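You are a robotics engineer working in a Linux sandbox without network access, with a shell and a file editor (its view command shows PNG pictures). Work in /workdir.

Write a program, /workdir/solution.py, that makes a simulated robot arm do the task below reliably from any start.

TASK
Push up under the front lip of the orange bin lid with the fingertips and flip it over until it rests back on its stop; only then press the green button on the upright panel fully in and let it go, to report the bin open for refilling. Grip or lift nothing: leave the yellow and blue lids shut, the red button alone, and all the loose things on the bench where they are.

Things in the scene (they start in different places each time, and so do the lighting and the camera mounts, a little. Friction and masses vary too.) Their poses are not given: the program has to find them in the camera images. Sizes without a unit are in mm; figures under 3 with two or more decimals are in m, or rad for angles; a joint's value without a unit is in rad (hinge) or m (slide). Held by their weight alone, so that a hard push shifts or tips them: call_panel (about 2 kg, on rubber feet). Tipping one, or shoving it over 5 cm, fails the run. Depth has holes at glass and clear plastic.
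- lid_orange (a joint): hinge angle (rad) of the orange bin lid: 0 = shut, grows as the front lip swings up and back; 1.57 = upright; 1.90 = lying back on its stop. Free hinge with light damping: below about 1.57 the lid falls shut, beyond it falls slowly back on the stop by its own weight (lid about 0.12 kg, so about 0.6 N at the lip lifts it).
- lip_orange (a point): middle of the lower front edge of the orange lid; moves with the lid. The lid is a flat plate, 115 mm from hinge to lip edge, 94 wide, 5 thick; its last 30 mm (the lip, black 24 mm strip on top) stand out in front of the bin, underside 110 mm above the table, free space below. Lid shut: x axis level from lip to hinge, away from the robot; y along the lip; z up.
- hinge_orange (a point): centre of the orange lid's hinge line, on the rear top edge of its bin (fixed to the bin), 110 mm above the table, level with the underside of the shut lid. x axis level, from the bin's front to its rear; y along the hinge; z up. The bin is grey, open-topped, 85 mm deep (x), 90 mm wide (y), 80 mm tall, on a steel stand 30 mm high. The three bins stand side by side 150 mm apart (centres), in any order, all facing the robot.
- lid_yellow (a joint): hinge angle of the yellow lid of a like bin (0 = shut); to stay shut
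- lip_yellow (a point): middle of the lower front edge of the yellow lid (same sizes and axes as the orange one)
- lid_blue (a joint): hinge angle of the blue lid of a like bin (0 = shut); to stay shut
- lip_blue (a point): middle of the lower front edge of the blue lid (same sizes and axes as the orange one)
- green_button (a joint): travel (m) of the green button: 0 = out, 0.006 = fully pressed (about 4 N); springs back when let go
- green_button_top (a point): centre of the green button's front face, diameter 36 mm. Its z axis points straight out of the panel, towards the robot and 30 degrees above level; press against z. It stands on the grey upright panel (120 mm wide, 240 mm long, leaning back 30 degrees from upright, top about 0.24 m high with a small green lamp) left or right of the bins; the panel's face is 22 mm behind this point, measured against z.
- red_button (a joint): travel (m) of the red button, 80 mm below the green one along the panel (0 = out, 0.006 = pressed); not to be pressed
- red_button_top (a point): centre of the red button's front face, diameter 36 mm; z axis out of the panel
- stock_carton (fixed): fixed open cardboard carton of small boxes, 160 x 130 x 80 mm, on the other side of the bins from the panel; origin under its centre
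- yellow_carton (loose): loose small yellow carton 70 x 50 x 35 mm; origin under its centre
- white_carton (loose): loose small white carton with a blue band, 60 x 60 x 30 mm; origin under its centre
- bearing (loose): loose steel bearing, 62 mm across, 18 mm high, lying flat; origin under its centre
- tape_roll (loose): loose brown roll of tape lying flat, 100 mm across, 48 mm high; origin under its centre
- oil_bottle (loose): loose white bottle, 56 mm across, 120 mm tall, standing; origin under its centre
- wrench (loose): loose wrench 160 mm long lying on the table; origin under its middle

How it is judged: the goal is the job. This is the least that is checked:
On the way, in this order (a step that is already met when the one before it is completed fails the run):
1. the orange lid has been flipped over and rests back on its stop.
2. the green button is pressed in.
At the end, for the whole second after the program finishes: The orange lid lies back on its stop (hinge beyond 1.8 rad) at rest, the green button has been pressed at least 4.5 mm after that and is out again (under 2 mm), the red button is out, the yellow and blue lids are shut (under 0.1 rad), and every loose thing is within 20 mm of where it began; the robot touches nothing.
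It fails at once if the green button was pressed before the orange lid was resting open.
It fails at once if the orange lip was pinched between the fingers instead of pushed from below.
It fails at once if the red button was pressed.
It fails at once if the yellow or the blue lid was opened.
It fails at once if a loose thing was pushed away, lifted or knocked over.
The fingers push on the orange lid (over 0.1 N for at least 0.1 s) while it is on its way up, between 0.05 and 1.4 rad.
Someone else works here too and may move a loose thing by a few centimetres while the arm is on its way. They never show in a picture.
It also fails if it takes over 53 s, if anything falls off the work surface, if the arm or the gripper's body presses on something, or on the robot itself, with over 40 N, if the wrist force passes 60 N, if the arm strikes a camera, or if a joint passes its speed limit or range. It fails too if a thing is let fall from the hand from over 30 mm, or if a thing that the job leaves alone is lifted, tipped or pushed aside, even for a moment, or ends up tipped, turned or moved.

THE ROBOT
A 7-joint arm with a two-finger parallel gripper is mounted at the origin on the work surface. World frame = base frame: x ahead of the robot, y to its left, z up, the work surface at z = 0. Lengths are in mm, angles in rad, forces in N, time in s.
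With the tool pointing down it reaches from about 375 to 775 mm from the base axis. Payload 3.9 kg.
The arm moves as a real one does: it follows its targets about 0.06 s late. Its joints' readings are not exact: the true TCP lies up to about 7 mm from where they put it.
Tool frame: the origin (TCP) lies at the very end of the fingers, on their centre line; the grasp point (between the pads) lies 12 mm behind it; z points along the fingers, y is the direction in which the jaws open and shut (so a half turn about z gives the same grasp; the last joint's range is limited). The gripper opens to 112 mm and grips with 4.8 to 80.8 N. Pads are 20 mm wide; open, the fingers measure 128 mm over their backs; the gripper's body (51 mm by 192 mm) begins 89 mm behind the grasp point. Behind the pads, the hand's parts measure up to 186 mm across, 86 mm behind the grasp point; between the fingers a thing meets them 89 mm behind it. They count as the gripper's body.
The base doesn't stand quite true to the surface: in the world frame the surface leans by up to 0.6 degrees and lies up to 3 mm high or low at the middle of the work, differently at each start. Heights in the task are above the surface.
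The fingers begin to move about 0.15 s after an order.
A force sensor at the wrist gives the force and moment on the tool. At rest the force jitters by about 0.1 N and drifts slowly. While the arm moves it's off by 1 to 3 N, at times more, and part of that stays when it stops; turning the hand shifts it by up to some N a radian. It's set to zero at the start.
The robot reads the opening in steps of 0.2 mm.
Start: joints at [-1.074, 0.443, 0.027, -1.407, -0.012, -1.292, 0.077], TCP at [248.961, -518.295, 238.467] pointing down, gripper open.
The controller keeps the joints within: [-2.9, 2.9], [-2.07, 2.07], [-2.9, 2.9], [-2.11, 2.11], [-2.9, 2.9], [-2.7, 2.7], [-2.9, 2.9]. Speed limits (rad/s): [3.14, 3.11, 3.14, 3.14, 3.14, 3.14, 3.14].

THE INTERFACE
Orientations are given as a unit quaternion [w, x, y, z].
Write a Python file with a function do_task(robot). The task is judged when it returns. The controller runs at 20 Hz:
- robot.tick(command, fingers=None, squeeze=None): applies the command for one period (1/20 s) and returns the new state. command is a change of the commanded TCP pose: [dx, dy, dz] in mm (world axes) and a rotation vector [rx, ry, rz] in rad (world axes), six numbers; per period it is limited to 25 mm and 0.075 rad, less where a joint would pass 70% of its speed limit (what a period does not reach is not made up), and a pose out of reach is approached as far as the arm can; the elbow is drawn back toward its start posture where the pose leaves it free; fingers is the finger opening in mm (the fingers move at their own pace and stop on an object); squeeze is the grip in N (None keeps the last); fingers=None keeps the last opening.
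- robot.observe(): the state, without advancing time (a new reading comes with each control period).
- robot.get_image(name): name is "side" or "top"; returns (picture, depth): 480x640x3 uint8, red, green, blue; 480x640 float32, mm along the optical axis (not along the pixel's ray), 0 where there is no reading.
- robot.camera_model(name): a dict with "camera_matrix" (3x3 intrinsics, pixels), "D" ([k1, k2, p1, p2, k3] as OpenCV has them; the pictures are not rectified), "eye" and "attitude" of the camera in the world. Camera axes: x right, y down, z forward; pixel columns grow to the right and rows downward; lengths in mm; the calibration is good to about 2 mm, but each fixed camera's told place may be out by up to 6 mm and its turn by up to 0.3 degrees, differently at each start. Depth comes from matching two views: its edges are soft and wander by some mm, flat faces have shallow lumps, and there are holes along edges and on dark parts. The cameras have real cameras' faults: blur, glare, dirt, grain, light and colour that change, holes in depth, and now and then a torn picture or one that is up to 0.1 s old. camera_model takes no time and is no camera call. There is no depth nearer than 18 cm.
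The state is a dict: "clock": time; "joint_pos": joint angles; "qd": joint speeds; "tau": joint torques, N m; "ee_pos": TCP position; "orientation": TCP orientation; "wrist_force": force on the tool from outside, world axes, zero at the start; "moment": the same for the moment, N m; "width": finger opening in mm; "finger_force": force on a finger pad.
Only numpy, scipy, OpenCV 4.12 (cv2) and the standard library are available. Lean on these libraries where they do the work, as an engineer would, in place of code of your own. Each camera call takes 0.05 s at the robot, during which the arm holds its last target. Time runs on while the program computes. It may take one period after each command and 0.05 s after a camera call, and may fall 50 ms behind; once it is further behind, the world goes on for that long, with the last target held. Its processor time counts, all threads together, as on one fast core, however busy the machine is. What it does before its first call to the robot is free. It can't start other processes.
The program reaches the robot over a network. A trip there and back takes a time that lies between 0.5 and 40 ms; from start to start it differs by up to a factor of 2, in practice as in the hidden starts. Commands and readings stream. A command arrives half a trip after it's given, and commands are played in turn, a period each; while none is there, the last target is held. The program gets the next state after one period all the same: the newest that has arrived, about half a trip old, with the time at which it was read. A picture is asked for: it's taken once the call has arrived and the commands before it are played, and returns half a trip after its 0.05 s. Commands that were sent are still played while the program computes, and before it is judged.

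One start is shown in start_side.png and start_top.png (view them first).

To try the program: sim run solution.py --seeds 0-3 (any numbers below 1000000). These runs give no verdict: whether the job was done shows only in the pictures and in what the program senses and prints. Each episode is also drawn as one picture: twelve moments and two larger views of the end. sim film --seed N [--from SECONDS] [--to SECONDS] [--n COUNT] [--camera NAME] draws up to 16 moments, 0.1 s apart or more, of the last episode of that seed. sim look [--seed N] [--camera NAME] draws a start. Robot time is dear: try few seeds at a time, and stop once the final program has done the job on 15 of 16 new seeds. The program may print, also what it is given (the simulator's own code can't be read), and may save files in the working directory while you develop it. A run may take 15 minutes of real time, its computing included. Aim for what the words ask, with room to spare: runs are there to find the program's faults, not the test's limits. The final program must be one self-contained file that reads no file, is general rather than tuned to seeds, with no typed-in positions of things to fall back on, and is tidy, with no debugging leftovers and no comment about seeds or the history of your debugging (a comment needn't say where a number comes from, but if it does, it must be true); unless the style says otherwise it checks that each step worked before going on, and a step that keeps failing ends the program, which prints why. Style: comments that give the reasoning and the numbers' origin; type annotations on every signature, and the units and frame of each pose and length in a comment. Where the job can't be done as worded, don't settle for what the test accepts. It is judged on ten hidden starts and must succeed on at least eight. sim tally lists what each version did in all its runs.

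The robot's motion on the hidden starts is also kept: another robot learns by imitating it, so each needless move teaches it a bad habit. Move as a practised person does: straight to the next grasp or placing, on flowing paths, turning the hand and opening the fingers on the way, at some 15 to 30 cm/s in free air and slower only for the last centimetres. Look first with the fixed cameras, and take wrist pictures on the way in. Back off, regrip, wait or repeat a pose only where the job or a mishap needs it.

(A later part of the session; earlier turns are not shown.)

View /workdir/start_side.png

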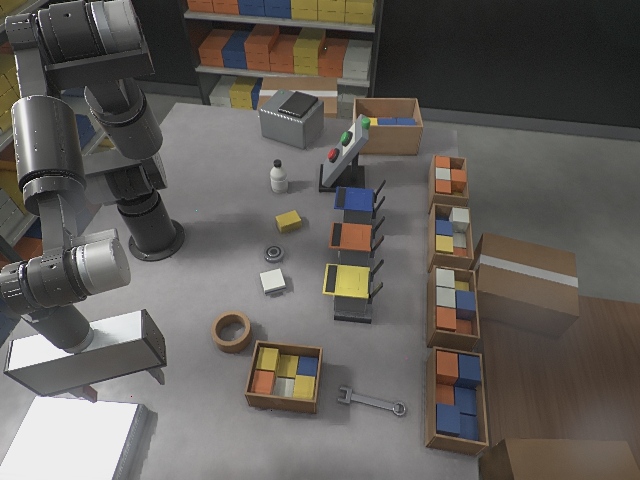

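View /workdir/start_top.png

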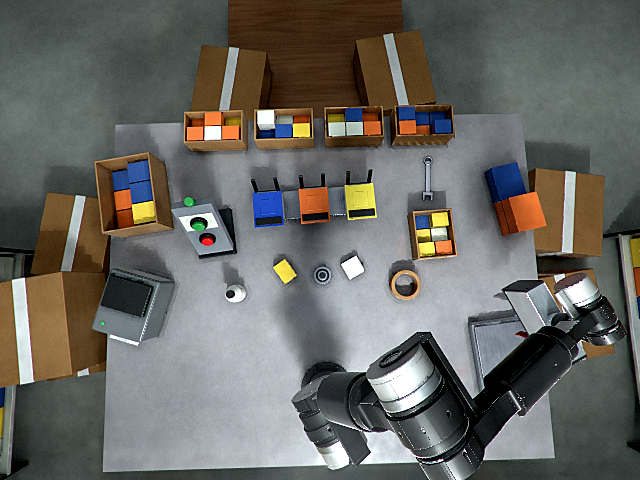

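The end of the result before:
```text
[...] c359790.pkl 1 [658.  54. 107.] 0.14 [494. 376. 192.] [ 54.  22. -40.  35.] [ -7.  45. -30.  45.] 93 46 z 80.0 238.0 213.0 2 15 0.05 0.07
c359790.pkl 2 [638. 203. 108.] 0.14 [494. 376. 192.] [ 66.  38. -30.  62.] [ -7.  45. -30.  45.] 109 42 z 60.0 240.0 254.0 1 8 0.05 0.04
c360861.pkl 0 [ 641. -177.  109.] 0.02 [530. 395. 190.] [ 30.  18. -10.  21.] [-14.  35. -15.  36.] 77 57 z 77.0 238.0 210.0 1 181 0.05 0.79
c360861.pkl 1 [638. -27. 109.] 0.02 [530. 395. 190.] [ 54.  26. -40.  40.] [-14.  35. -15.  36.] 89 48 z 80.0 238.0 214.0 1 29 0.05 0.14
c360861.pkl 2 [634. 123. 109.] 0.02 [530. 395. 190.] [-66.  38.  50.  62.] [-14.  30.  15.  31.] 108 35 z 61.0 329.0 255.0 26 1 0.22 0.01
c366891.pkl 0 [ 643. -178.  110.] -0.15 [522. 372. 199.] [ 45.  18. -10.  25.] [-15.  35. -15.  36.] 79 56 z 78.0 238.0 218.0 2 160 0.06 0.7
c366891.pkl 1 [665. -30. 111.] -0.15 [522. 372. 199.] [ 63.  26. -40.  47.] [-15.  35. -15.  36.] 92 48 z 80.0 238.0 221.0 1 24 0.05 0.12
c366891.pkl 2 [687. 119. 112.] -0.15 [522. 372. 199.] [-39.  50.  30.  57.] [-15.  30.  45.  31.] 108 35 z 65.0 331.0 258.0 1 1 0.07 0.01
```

```bash
cd /workdir; sim run solution.py --seeds 0-1
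```

```text
seed 0: ran (11.78 s, 0.33 s of it while the program computed)
  peaks (forces smoothed over 0.04 s; joint_speed as a share of its limit): {'wrist_N': 10.23, 'joint_speed': 0.48}
  printed:
    scene 0.6667 [665.1 -29.6 111.2] -0.145 [522.5 372.3 198.8] [-0.84  0.21  0.5 ] [-3.6 -0.7 -2.7]
    go 0.8167 92 48 [ 0.52  0.73 -0.44] [ 0.79 -0.2  -0.57]
    lid 7.82 1.9173567155144404
    1.25 -1.89 -0.36 [ 0.3  0.4 -0.3]
    2.5 -1.3 0.37 [0.2 0.8 0.8]
    3.75 -0.05 0.56 [-0.5 -0.   0.3]
    5.0 1.41 0.41 [-0.1  0.   0.6]
    6.25 2.76 -0.0 [ 0.2 -0.4  0.4]
    7.5 4.01 -0.21 [ 0.4 -0.   0.3]
    8.75 5.19 0.62 [-0.4 -0.5  0.8]
    10.0 6.32 0.36 [-0.1 -0.   0.6]
    11.25 7.4 0.6 [-0.3  0.2  0.5]
    12.5 8.48 0.17 [0.1 0.6 0.2]
    13.75 9.83 -0.03 [ 0.1  0.3 -0. ]
    15.0 11.37 -0.37 [ 0.3 -0.2 -0.2]
    16.25 12.99 -0.4 [ 0.1 -0.9 -0.3]
    17.5 14.61 0.04 [-0.1 -0.6  0.1]
    18.75 16.11 -0.47 [0.7 0.3 0.1]
    20.0 17.51 -0.41 [ 0.5  0.3 -0. ]
    21.25 18.85 0.19 [-0.2  0.5 -0.2]
    22.5 20.16 -0.09 [ 0.1 -0.1 -0.1]
    23.75 21.47 0.73 [-0.9 -0.2  0.1]
    25.0 22.75 0.34 [-0.1 -0.3  0.6]
    26.25 24.03 0.4 [-0.5 -0.4  0.2]
    27.5 25.27 1.76 [-1.6  0.1  0.7]
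    27.9 26.47 1.82 [-1.5 -0.   1.2]
    28.3 27.49 1.93 [-1.7 -0.2  1.1]
    28.7 28.04 2.81 [-2.3  0.2  1.7]
    29.1 28.44 2.82 [-2.5  0.   1.4]
    29.5 28.83 2.74 [-2.5  0.2  1.3]
    29.9 29.25 3.3 [-3.1  0.3  1.3]
    30.3 29.68 3.41 [-3.3  0.5  1.1]
    30.7 30.12 3.57 [-3.6  0.5  0.8]
    31.1 30.56 3.52 [-3.6  0.6  0.8]
    31.5 31.0 3.79 [-3.6  0.5  1.3]
    31.9 31.36 8.83 [-8.   0.7  3.9]
    9.81 31.68
    10.13 32.01
    10.11 32.25
    10.2 32.45
    [-0.36414039  0.38134778  0.1839734 ]
    The orange lid lies on its stop, and the green button was pressed and let go.
seed 1: ran (12.2 s, 0.8 s of it while the program computed)
  peaks (forces smoothed over 0.04 s; joint_speed as a share of its limit): {'wrist_N': 10.32, 'joint_speed': 0.51}
  printed:
    scene 0.675 [678.  -94.5 106.8] 0.135 [493.6 375.2 192.5] [-0.86  0.1   0.5 ] [ 2.2 -6.   2.8]
    go 1.3083 83 51 [ 0.75  0.58 -0.31] [ 0.7  -0.08 -0.71]
    lid 8.01 1.9222709357946721
    1.25 -1.25 0.84 [-1.  -0.2 -0.1]
    2.5 -0.75 1.66 [-1.5  0.4  0.6]
    2.9 0.58 0.89 [-1.2 -1.   0. ]
    4.15 2.05 0.02 [-0.1 -0.6 -0.1]
    5.4 3.09 0.47 [-0.7 -0.3 -0.2]
    6.65 4.12 0.57 [-0.6 -0.3  0.1]
    7.9 5.32 0.75 [-0.9 -0.1 -0.1]
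    9.15 6.62 0.53 [-0.7  0.3 -0.2]
    10.4 7.92 0.79 [-1.1 -0.2 -0.3]
    11.65 9.2 0.4 [-0.7 -0.6 -0.2]
    12.9 10.46 0.19 [-0.3 -0.2 -0.1]
    14.15 11.71 0.32 [-0.4 -0.2  0.1]
    15.4 12.94 0.84 [-0.8 -0.7  0.4]
    16.65 14.19 0.88 [-1.3 -0.6 -0.4]
    17.9 15.43 0.84 [-1.1 -0.2 -0.2]
    19.15 16.68 0.47 [-0.9 -0.3 -0.6]
    20.4 17.92 -0.1 [-0.1 -0.5 -0.3]
    21.65 19.17 0.47 [-0.6 -0.8  0. ]
    22.9 20.42 0.68 [-0.6 -0.5  0.4]
    24.15 21.67 0.74 [-0.5 -0.4  0.6]
    25.4 22.92 0.55 [-0.5 -0.   0.3]
    26.65 24.17 0.38 [-0.5  0.1 -0.2]
    27.9 25.42 0.7 [-0.8 -0.5  0.1]
    29.15 26.67 0.52 [-0.8  0.1 -0.3]
    30.4 27.89 1.67 [-1.8 -0.1  0.3]
    30.8 29.08 2.39 [-2.3 -0.6  1. ]
    31.2 30.17 2.49 [-2.   0.   1.6]
    31.6 30.8 3.2 [-2.9 -0.2  1.5]
    32.0 31.15 3.47 [-3.4 -1.1  1.3]
    32.4 31.48 3.43 [-3.6 -1.   0.9]
    32.8 31.84 3.82 [-4.2 -1.5  0.7]
    33.2 32.24 4.03 [-4.7 -2.1  0.4]
    33.6 32.66 4.13 [-4.9 -1.9  0.1]
    34.0 33.05 4.38 [-5.1 -1.7  0.3]
    34.4 33.43 4.57 [-5.4 -1.8  0.3]
    34.8 33.82 4.92 [-5.6 -1.7  0.6]
    35.2 34.13 8.32 [-8.2 -1.9  2.9]
    10.76 34.36
    10.7 34.6
    10.36 34.67
    10.05 34.64
    [-1.36475988  0.42589217  0.083908  ]
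    The orange lid lies on its stop, and the green button was pressed and let go.
seed 0 drawn, picture: /workdir/pics/film_7_0.png
seed 1 drawn, picture: /workdir/pics/film_7_1.png
2 run
```

View /workdir/pics/film_7_0.png

```bash
cd /workdir; sim film --seed 0 --from 3.4 --to 6.4 --n 16 --camera side; cat > lg.py <<'E'
import pickle,glob,numpy as np,sys,os,solution as S
np.set_printoptions(linewidth=200,suppress=True)
for f in sorted(glob.glob('data/r*.pkl'),key=os.path.getmtime)[-int(sys.argv[1]):]:
    _,L,sc,*_=pickle.load(open(f,'rb'));print(f)
    C=np.array([l[0] for l in L]);H=S.heading(-sc['yaw'])
    for i,(p,s) in enumerate(L[:150]):
        if i%3 and not 52<i<75: continue
        a,b=C[:-1],C[1:];t=np.clip(((s['ee_pos']-a)*(b-a)).sum(1)/np.maximum(((b-a)**2).sum(1),1e-9),0,1)
        e=np.linalg.norm(a+t[:,None]*(b-a)-s['ee_pos'],axis=1).min()
        print(i,round(s['clock'],2),H.apply(s['ee_pos']-sc['hinge']).round(),round(e,1),H.apply(s['wrist_force']).round(1),s['joint_pos'].round(2))
E
python3 lg.py 2; sim tally
```

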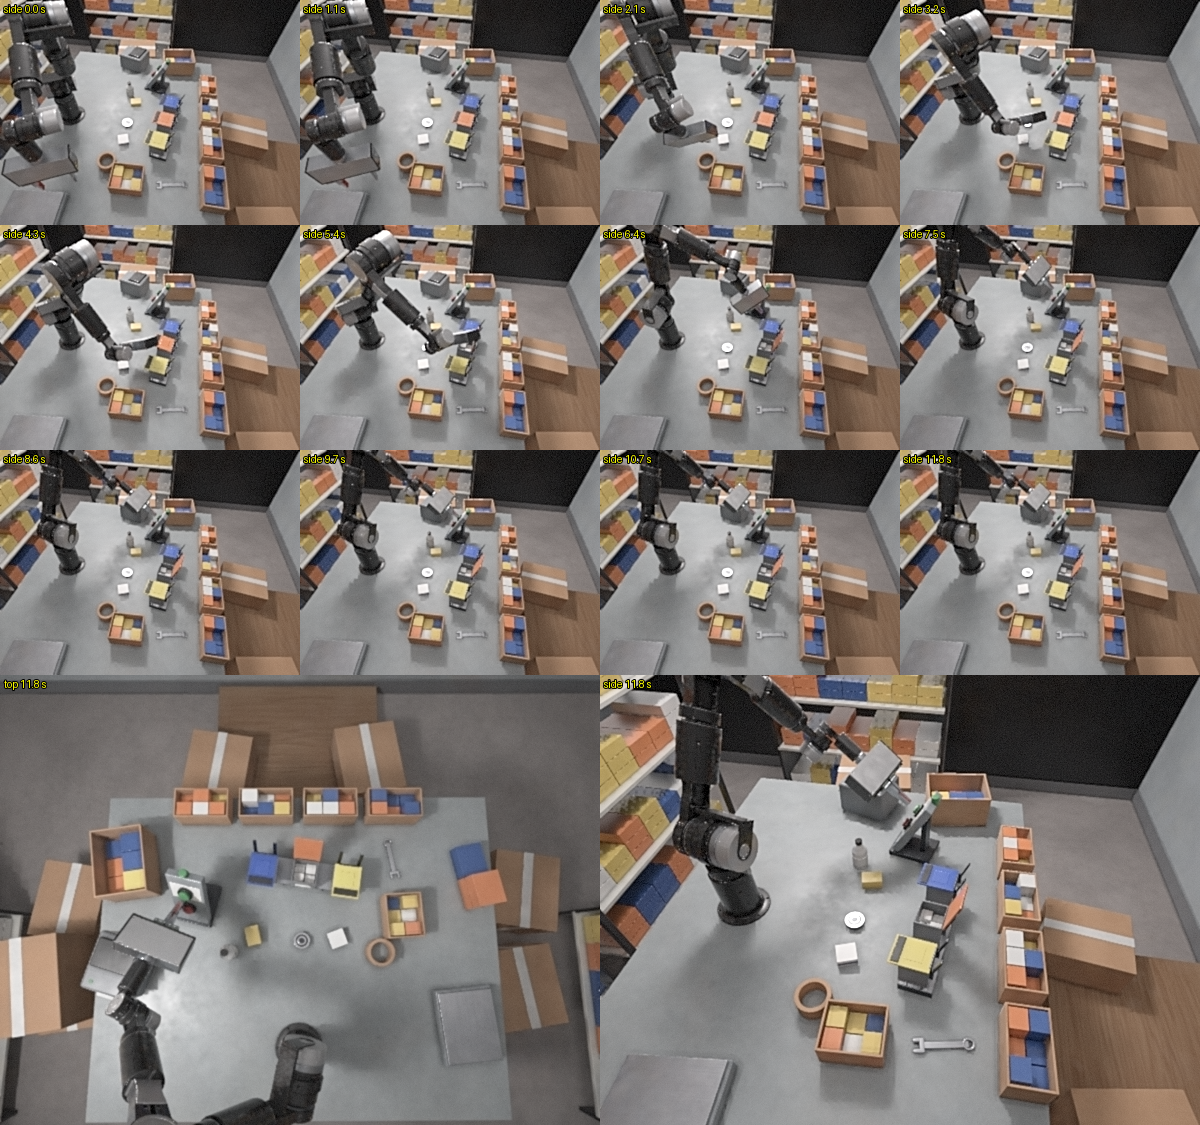

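```text
picture: /workdir/pics/part_0_0.png
data/r366891.pkl
0 0.87 [-342. -543.  127.] 0.9 [-0.  -0.  -0.2] [-1.07  0.44  0.03 -1.41 -0.01 -1.29  0.08]
3 1.02 [-341. -542.  126.] 0.4 [ 0.3 -0.7 -0.3] [-1.07  0.44  0.03 -1.41 -0.01 -1.29  0.08]
6 1.17 [-334. -524.  124.] 1.6 [ 0.  -0.7 -0.7] [-1.06  0.43  0.03 -1.43  0.01 -1.29  0.1 ]
9 1.32 [-321. -489.  120.] 0.2 [-1.6 -0.3 -0.6] [-1.04  0.41  0.04 -1.47  0.05 -1.31  0.13]
12 1.47 [-309. -449.  114.] 0.5 [ 0.2  0.  -0.2] [-1.02  0.4   0.05 -1.51  0.12 -1.31  0.16]
15 1.62 [-297. -410.  106.] 0.5 [-0.4  1.   1.3] [-1.01  0.38  0.07 -1.55  0.19 -1.32  0.18]
18 1.77 [-287. -369.   98.] 1.6 [-0.9  2.3 -0.5] [-1.    0.38  0.08 -1.6   0.26 -1.32  0.2 ]
21 1.92 [-276. -329.   89.] 1.7 [1.4 0.1 1.3] [-0.99  0.37  0.09 -1.65  0.33 -1.3   0.21]
24 2.07 [-265. -290.   80.] 1.7 [ 0.5 -0.9  0.1] [-0.98  0.37  0.11 -1.71  0.41 -1.28  0.22]
27 2.22 [-253. -251.   72.] 2.8 [-1.2 -1.5  1.3] [-0.98  0.37  0.12 -1.76  0.5  -1.26  0.22]
30 2.37 [-241. -212.   65.] 4.8 [-0.6 -0.3  0.8] [-0.97  0.37  0.14 -1.82  0.59 -1.22  0.2 ]
33 2.52 [-229. -174.   55.] 4.9 [-0.7 -1.   0.9] [-0.96  0.39  0.16 -1.88  0.68 -1.18  0.17]
36 2.67 [-217. -135.   45.] 4.9 [ 0.2 -0.3  1.1] [-0.95  0.41  0.19 -1.93  0.78 -1.14  0.13]
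39 2.82 [-204.  -96.   34.] 4.9 [0.4 0.  1.5] [-0.94  0.45  0.22 -1.98  0.89 -1.1   0.08]
42 2.97 [-191.  -59.   23.] 5.0 [0.7 0.  2.7] [-0.92  0.5   0.25 -2.03  1.01 -1.06  0.  ]
45 3.12 [-176.  -22.   11.] 5.2 [ 0.8 -0.3  1.2] [-0.9   0.57  0.27 -2.07  1.13 -1.02 -0.1 ]
48 3.27 [-162.    8.   -3.] 4.3 [ 0.6 -0.4  2.3] [-0.87  0.65  0.28 -2.08  1.24 -1.   -0.18]
51 3.42 [-155.   21.  -14.] 3.2 [-1.6 -0.2  2.1] [-0.85  0.69  0.3  -2.08  1.28 -0.99 -0.22]
53 3.52 [-146.   21.  -20.] 1.5 [ 0.5 -0.5  1. ] [-0.84  0.71  0.3  -2.06  1.29 -0.98 -0.22]
54 3.57 [-141.   20.  -23.] 1.8 [ 0.4 -2.2  1.6] [-0.84  0.72  0.3  -2.05  1.29 -0.98 -0.22]
55 3.62 [-137.   20.  -25.] 1.8 [-0.2 -1.4  0.7] [-0.84  0.73  0.3  -2.04  1.29 -0.98 -0.22]
56 3.67 [-132.   20.  -27.] 1.7 [-0.2 -1.1  1.4] [-0.83  0.74  0.3  -2.02  1.29 -0.97 -0.21]
57 3.72 [-128.   20.  -29.] 1.5 [-0.2 -1.2  1.4] [-0.83  0.75  0.3  -2.01  1.29 -0.97 -0.21]
58 3.77 [-123.   20.  -30.] 1.4 [ 0.3 -1.4  1.9] [-0.82  0.75  0.3  -2.    1.29 -0.97 -0.2 ]
59 3.82 [-118.   19.  -30.] 1.2 [ 1.3 -0.9  1.4] [-0.82  0.76  0.3  -1.99  1.29 -0.97 -0.19]
60 3.87 [-113.   19.  -29.] 0.8 [ 1.  -0.6  1.2] [-0.81  0.76  0.3  -1.98  1.29 -0.97 -0.18]
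61 3.92 [-110.   19.  -28.] 1.3 [ 1.  -0.9  1.2] [-0.81  0.76  0.3  -1.97  1.29 -0.97 -0.17]
62 3.97 [-108.   20.  -27.] 1.8 [ 0.5 -1.   0.9] [-0.8   0.75  0.3  -1.97  1.28 -0.97 -0.16]
63 4.02 [-108.   20.  -25.] 1.1 [-0.7 -0.   0.9] [-0.8   0.75  0.3  -1.97  1.28 -0.97 -0.15]
64 4.07 [-108.   21.  -20.] 1.0 [ 0.1 -1.2  2.6] [-0.8   0.74  0.3  -1.97  1.28 -0.98 -0.14]
65 4.12 [-108.   21.  -14.] 1.6 [-0.5 -2.   1.4] [-0.8   0.73  0.3  -1.97  1.27 -0.98 -0.13]
66 4.17 [-107.   21.   -8.] 1.8 [-1.3 -3.   1. ] [-0.8   0.71  0.3  -1.97  1.27 -0.99 -0.12]
67 4.22 [-107.   21.   -3.] 2.0 [ 0.6 -1.3  1.8] [-0.8   0.7   0.29 -1.97  1.27 -0.99 -0.11]
68 4.27 [-107.   21.    2.] 2.0 [ 0.5 -1.4  1.4] [-0.8   0.69  0.29 -1.97  1.27 -1.   -0.1 ]
69 4.32 [-107.   20.    7.] 1.7 [ 0.  -0.7  0.9] [-0.79  0.68  0.29 -1.97  1.27 -1.   -0.09]
70 4.37 [-107.   20.   12.] 1.3 [-0.8 -1.   0.4] [-0.79  0.67  0.29 -1.97  1.26 -1.01 -0.07]
71 4.42 [-107.   20.   16.] 0.4 [-0.8 -0.8  0.9] [-0.79  0.66  0.29 -1.97  1.26 -1.01 -0.06]
72 4.47 [-108.   20.   21.] 0.9 [-0.7 -0.1 -0.1] [-0.79  0.65  0.28 -1.97  1.26 -1.02 -0.05]
73 4.52 [-107.   21.   26.] 1.7 [-0.5 -0.9 -0.1] [-0.79  0.64  0.28 -1.96  1.25 -1.02 -0.03]
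74 4.57 [-106.   21.   32.] 1.8 [ 0.2 -0.5 -0.1] [-0.78  0.62  0.28 -1.96  1.25 -1.03 -0.01]
75 4.62 [-103.   21.   40.] 1.7 [-0.4 -1.4  0.7] [-0.78  0.61  0.28 -1.95  1.24 -1.04  0.01]
78 4.77 [-92.  21.  59.] 2.1 [-3.  -2.4  2.1] [-0.77  0.58  0.28 -1.92  1.23 -1.05  0.07]
81 4.92 [-72.  19.  74.] 1.6 [-0.5 -0.5  2.6] [-0.75  0.57  0.28 -1.86  1.21 -1.06  0.14]
84 5.07 [-49.  17.  87.] 4.4 [-0.3 -1.1  0.3] [-0.73  0.57  0.28 -1.8   1.19 -1.06  0.2 ]
87 5.22 [-25.  17.  96.] 5.7 [ 0.9 -2.3  2. ] [-0.71  0.59  0.29 -1.73  1.17 -1.06  0.26]
90 5.37 [-4. 18. 98.] 5.9 [ 0.3 -1.   2.7] [-0.7   0.62  0.3  -1.67  1.16 -1.06  0.3 ]
93 5.52 [ 3. 19. 94.] 2.7 [ 0.5 -1.5  2. ] [-0.7   0.64  0.3  -1.65  1.15 -1.05  0.31]
96 5.67 [ 0. 22. 91.] 1.5 [ 2.  -1.1  1.9] [-0.68  0.62  0.3  -1.66  1.12 -1.03  0.35]
99 5.82 [-14.  30.  93.] 2.3 [ 1.1 -2.7  1.9] [-0.62  0.54  0.27 -1.69  1.06 -0.98  0.4 ]
102 5.97 [-38.  54.  98.] 1.6 [ 2.5 -0.7  3.7] [-0.5   0.43  0.24 -1.75  0.95 -0.87  0.48]
105 6.12 [-64.  89. 103.] 2.1 [-0.5  0.3  1.7] [-0.34  0.32  0.21 -1.81  0.81 -0.76  0.6 ]
108 6.27 [-89. 123. 106.] 2.2 [-1.9 -1.4  1.2] [-0.17  0.25  0.19 -1.87  0.64 -0.65  0.75]
111 6.42 [-112.  157.  108.] 2.2 [-2.5  0.7 -0.3] [ 0.02  0.2   0.16 -1.92  0.42 -0.56  0.96]
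114 6.57 [-131.  185.  109.] 2.2 [-1.7 -1.4  0.2] [ 0.19  0.17  0.11 -1.95  0.2  -0.5   1.18]
117 6.72 [-146.  209.  110.] 1.9 [ 0.6 -0.7  1.1] [ 0.36  0.17  0.06 -1.97 -0.02 -0.48  1.4 ]
120 6.87 [-160.  233.  115.] 5.7 [-0.4 -0.   2.3] [ 0.52  0.17  0.   -1.99 -0.23 -0.47  1.61]
123 7.02 [-174.  260.  117.] 8.1 [-0.7 -0.5  0.7] [ 0.68  0.19 -0.05 -2.   -0.45 -0.49  1.82]
126 7.17 [-192.  289.  115.] 5.7 [-0.2  1.5  2.6] [ 0.85  0.23 -0.1  -2.   -0.66 -0.55  2.03]
129 7.32 [-212.  325.  112.] 3.9 [-0.1  1.   0.1] [ 1.02  0.3  -0.14 -1.98 -0.87 -0.66  2.22]
132 7.47 [-228.  360.  109.] 3.7 [-2.4  2.  -0.7] [ 1.16  0.39 -0.15 -1.95 -1.02 -0.78  2.35]
135 7.62 [-233.  379.  102.] 5.5 [-1.4  0.6 -1.9] [ 1.24  0.47 -0.17 -1.93 -1.12 -0.85  2.44]
138 7.77 [-229.  384.   99.] 5.7 [-1.2  0.1 -1.2] [ 1.28  0.52 -0.2  -1.93 -1.19 -0.88  2.51]
141 8.0 [-224.  383.   99.] 3.7 [-1.1 -0.5 -1.3] [ 1.3   0.55 -0.22 -1.93 -1.22 -0.89  2.55]
144 8.15 [-221.  380.   99.] 2.7 [-1.2 -0.6 -1. ] [ 1.3   0.55 -0.23 -1.93 -1.22 -0.89  2.55]
147 8.3 [-219.  379.   96.] 1.4 [-0.3 -0.5 -1. ] [ 1.3   0.56 -0.24 -1.93 -1.22 -0.88  2.55]
data/r359790.pkl
0 1.36 [-482. -362.  131.] 0.9 [-0.   0.  -0.2] [-1.07  0.44  0.03 -1.41 -0.01 -1.29  0.08]
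3 1.51 [-481. -362.  131.] 0.3 [-0.5  0.   0.3] [-1.07  0.44  0.03 -1.41 -0.01 -1.29  0.08]
6 1.66 [-469. -349.  129.] 1.3 [-0.8  1.5 -0.8] [-1.06  0.44  0.03 -1.41  0.01 -1.31  0.12]
9 1.81 [-446. -324.  125.] 1.6 [-0.6  1.3  1.3] [-1.05  0.44  0.04 -1.42  0.07 -1.34  0.18]
12 1.96 [-419. -293.  119.] 4.4 [-0.2  0.  -0.4] [-1.05  0.45  0.05 -1.43  0.15 -1.37  0.25]
15 2.11 [-391. -262.  109.] 4.7 [-1.   0.5 -0.5] [-1.05  0.46  0.07 -1.46  0.24 -1.39  0.32]
18 2.26 [-364. -229.   98.] 5.1 [ 1.8  0.6 -0.6] [-1.05  0.47  0.08 -1.49  0.34 -1.39  0.38]
21 2.41 [-340. -196.   87.] 5.2 [-0.5 -1.4  0.3] [-1.06  0.48  0.09 -1.55  0.44 -1.38  0.42]
24 2.56 [-314. -166.   76.] 5.1 [-0.5  0.9 -2.3] [-1.07  0.49  0.11 -1.61  0.55 -1.35  0.46]
27 2.71 [-289. -135.   64.] 5.0 [-0.9 -2.4 -0.3] [-1.08  0.51  0.12 -1.68  0.67 -1.31  0.47]
30 2.86 [-263. -105.   52.] 5.0 [-0.   0.  -2.2] [-1.09  0.54  0.15 -1.77  0.79 -1.26  0.46]
33 3.01 [-237.  -75.   39.] 5.0 [-2.7  0.2 -1.6] [-1.1   0.57  0.17 -1.85  0.92 -1.2   0.43]
36 3.16 [-211.  -46.   26.] 5.1 [-0.5 -1.3 -1.5] [-1.11  0.62  0.21 -1.94  1.07 -1.15  0.37]
39 3.31 [-184.  -18.   11.] 5.2 [-1.6  1.8 -2.3] [-1.11  0.69  0.25 -2.01  1.23 -1.1   0.27]
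42 3.46 [-161.    1.   -4.] 3.6 [-1.7  0.8 -1.7] [-1.11  0.77  0.27 -2.06  1.38 -1.08  0.17]
45 3.61 [-147.   11.  -16.] 1.2 [-1.6  1.4 -3.6] [-1.09  0.83  0.28 -2.07  1.44 -1.07  0.12]
48 3.76 [-135.   11.  -25.] 1.3 [-1.   0.4 -2.8] [-1.07  0.85  0.29 -2.05  1.46 -1.05  0.12]
51 3.91 [-122.   11.  -30.] 1.6 [-2.7  0.4 -2.4] [-1.05  0.87  0.29 -2.03  1.47 -1.04  0.12]
53 4.01 [-113.   11.  -30.] 1.0 [-2.   0.9 -3.3] [-1.04  0.87  0.3  -2.01  1.48 -1.03  0.13]
54 4.06 [-109.   11.  -30.] 0.3 [-0.5  0.5 -2.1] [-1.03  0.87  0.3  -2.01  1.49 -1.03  0.14]
55 4.11 [-106.   12.  -29.] 1.3 [-0.2  0.5 -3. ] [-1.02  0.87  0.3  -2.    1.49 -1.03  0.15]
56 4.16 [-104.   13.  -27.] 2.0 [-1.5  1.3 -2.6] [-1.02  0.87  0.3  -2.    1.49 -1.03  0.16]
57 4.21 [-103.   12.  -23.] 1.3 [-1.3  0.2 -2.9] [-1.02  0.86  0.3  -2.    1.49 -1.03  0.17]
58 4.26 [-102.   10.  -18.] 1.9 [-1.5 -0.7 -2.2] [-1.02  0.84  0.3  -2.    1.49 -1.03  0.18]
59 4.31 [-101.    9.  -12.] 3.3 [ 0.3 -0.1 -2.8] [-1.02  0.83  0.3  -2.    1.49 -1.03  0.18]
60 4.36 [-101.    9.   -6.] 3.6 [-1.4  0.1 -1.6] [-1.02  0.82  0.3  -2.01  1.49 -1.03  0.19]
61 4.41 [-101.   10.   -1.] 3.3 [-1.5  0.1 -1.7] [-1.01  0.8   0.3  -2.01  1.49 -1.04  0.21]
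62 4.46 [-101.   10.    4.] 2.6 [-1.4  0.  -2.7] [-1.01  0.79  0.3  -2.01  1.49 -1.04  0.22]
63 4.51 [-101.   10.    8.] 2.0 [-1.3  0.5 -3. ] [-1.01  0.78  0.3  -2.01  1.48 -1.04  0.23]
64 4.56 [-100.   10.   14.] 1.6 [-0.7 -0.2 -2.6] [-1.01  0.77  0.3  -2.01  1.48 -1.04  0.24]
65 4.61 [-98.  10.  20.] 1.0 [-0.9 -1.1 -2.5] [-1.    0.75  0.3  -2.01  1.48 -1.05  0.26]
66 4.66 [-97.  11.  27.] 0.2 [-0.8 -1.2 -3.3] [-1.    0.73  0.3  -2.01  1.48 -1.05  0.28]
67 4.71 [-95.  12.  33.] 1.0 [-1.3 -1.8 -3.1] [-0.99  0.72  0.3  -2.01  1.48 -1.05  0.3 ]
68 4.76 [-91.  12.  39.] 1.3 [-3.1 -0.5 -2.1] [-0.99  0.71  0.3  -2.01  1.48 -1.05  0.32]
69 4.81 [-87.  12.  45.] 1.7 [-3.4  0.5 -2. ] [-0.98  0.7   0.3  -2.    1.48 -1.05  0.34]
70 4.86 [-82.  11.  51.] 2.2 [-3.1  0.6 -2.2] [-0.97  0.69  0.3  -1.99  1.48 -1.05  0.36]
71 4.91 [-76.  11.  56.] 2.6 [-3.7 -0.1 -2.2] [-0.96  0.68  0.3  -1.98  1.48 -1.05  0.38]
72 4.96 [-69.  12.  61.] 2.5 [-4.5 -1.  -1.8] [-0.95  0.67  0.3  -1.96  1.48 -1.04  0.4 ]
73 5.01 [-62.  12.  65.] 2.3 [-3.6 -0.  -0.9] [-0.94  0.67  0.3  -1.95  1.48 -1.03  0.42]
74 5.06 [-55.  12.  68.] 2.3 [-4.   0.3 -1.5] [-0.93  0.66  0.31 -1.94  1.48 -1.03  0.43]
75 5.11 [-48.  12.  71.] 2.2 [-2.7  0.4 -1.5] [-0.92  0.66  0.31 -1.92  1.48 -1.02  0.45]
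78 5.26 [-24.  12.  80.] 2.5 [-2.3  1.9 -4.4] [-0.89  0.66  0.32 -1.88  1.48 -1.    0.5 ]
81 5.41 [-1. 12. 84.] 4.5 [-1.7 -0.2 -2.5] [-0.86  0.67  0.33 -1.83  1.48 -0.97  0.53]
84 5.56 [ 8. 12. 80.] 1.8 [-0.5 -0.2 -2.4] [-0.85  0.69  0.33 -1.81  1.49 -0.96  0.54]
87 5.71 [ 6. 14. 77.] 2.4 [-2.1 -0.1 -4.6] [-0.84  0.67  0.32 -1.81  1.47 -0.94  0.57]
90 5.86 [-4. 21. 83.] 1.6 [-1.3 -1.4 -2.1] [-0.79  0.6   0.29 -1.82  1.39 -0.9   0.65]
93 6.01 [-20.  47.  94.] 1.5 [-2.  -0.6 -0.8] [-0.7   0.48  0.26 -1.85  1.27 -0.82  0.74]
96 6.16 [-36.  83. 109.] 2.7 [-0.1  0.3 -1.8] [-0.58  0.36  0.24 -1.88  1.12 -0.76  0.84]
99 6.31 [-51. 121. 119.] 3.0 [-1.  -0.5 -1.7] [-0.46  0.27  0.22 -1.91  0.97 -0.69  0.94]
102 6.46 [-66. 159. 128.] 2.9 [-0.9 -0.6 -1.8] [-0.33  0.19  0.22 -1.93  0.8  -0.64  1.06]
105 6.61 [-80. 196. 134.] 2.2 [-1.6  0.2 -1.8] [-0.2   0.13  0.22 -1.96  0.61 -0.59  1.2 ]
108 6.76 [-93. 233. 139.] 1.2 [-0.4 -0.8  0.7] [-0.06  0.08  0.22 -1.99  0.4  -0.54  1.37]
111 6.91 [-105.  271.  141.] 1.4 [-2.1  0.1 -1. ] [ 0.07  0.06  0.24 -2.03  0.17 -0.52  1.56]
114 7.06 [-115.  306.  140.] 1.3 [-0.7 -0.6 -0.7] [ 0.2   0.04  0.25 -2.05 -0.06 -0.51  1.76]
117 7.21 [-123.  344.  142.] 6.1 [-1.2 -0.5 -0.7] [ 0.33  0.05  0.25 -2.08 -0.3  -0.52  1.96]
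120 7.36 [-134.  387.  138.] 7.8 [-2.9  0.4  1.5] [ 0.49  0.07  0.24 -2.08 -0.54 -0.56  2.15]
123 7.51 [-145.  425.  128.] 5.8 [-0.9 -0.4  1.8] [ 0.64  0.13  0.24 -2.09 -0.75 -0.63  2.32]
126 7.66 [-152.  459.  115.] 2.2 [-2.1 -0.6  1.5] [ 0.76  0.2   0.24 -2.08 -0.94 -0.73  2.45]
129 7.81 [-156.  492.  102.] 3.7 [-1.8  3.4  1.8] [ 0.87  0.29  0.24 -2.06 -1.08 -0.82  2.56]
132 7.96 [-153.  503.   93.] 6.3 [-0.1  1.8  0.4] [ 0.93  0.34  0.21 -2.06 -1.17 -0.86  2.63]
135 8.21 [-147.  500.   93.] 1.8 [-0.3  1.6  0.4] [ 0.96  0.36  0.17 -2.06 -1.21 -0.86  2.66]
138 8.36 [-146.  495.   93.] 2.8 [-1.2  0.3  0.7] [ 0.97  0.36  0.16 -2.06 -1.21 -0.86  2.66]
141 8.51 [-143.  495.   90.] 2.3 [-0.6  0.9  0.7] [ 0.98  0.37  0.13 -2.05 -1.21 -0.85  2.65]
144 8.66 [-140.  495.   88.] 1.2 [-1.   1.1  0.4] [ 0.99  0.38  0.11 -2.05 -1.21 -0.84  2.65]
147 8.81 [-137.  495.   86.] 0.9 [-0.3  1.   0.7] [ 1.    0.38  0.09 -2.04 -1.21 -0.82  2.65]
version 1, cap.py: 4 runs, on seeds 0-3; peak wrist force 0 N, highest fall 0 mm, largest shift of a thing to be left alone 0 mm
version 2, kin.py: 1 runs, on seeds 0; peak wrist force 3 N, highest fall 0 mm, largest shift of a thing to be left alone 0 mm
version 3, solution.py as it stands: 2 runs, on seeds 0-1; peak wrist force 10 N, highest fall 0 mm, largest shift of a thing to be left alone 0 mm
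```

View /workdir/pics/part_0_0.png

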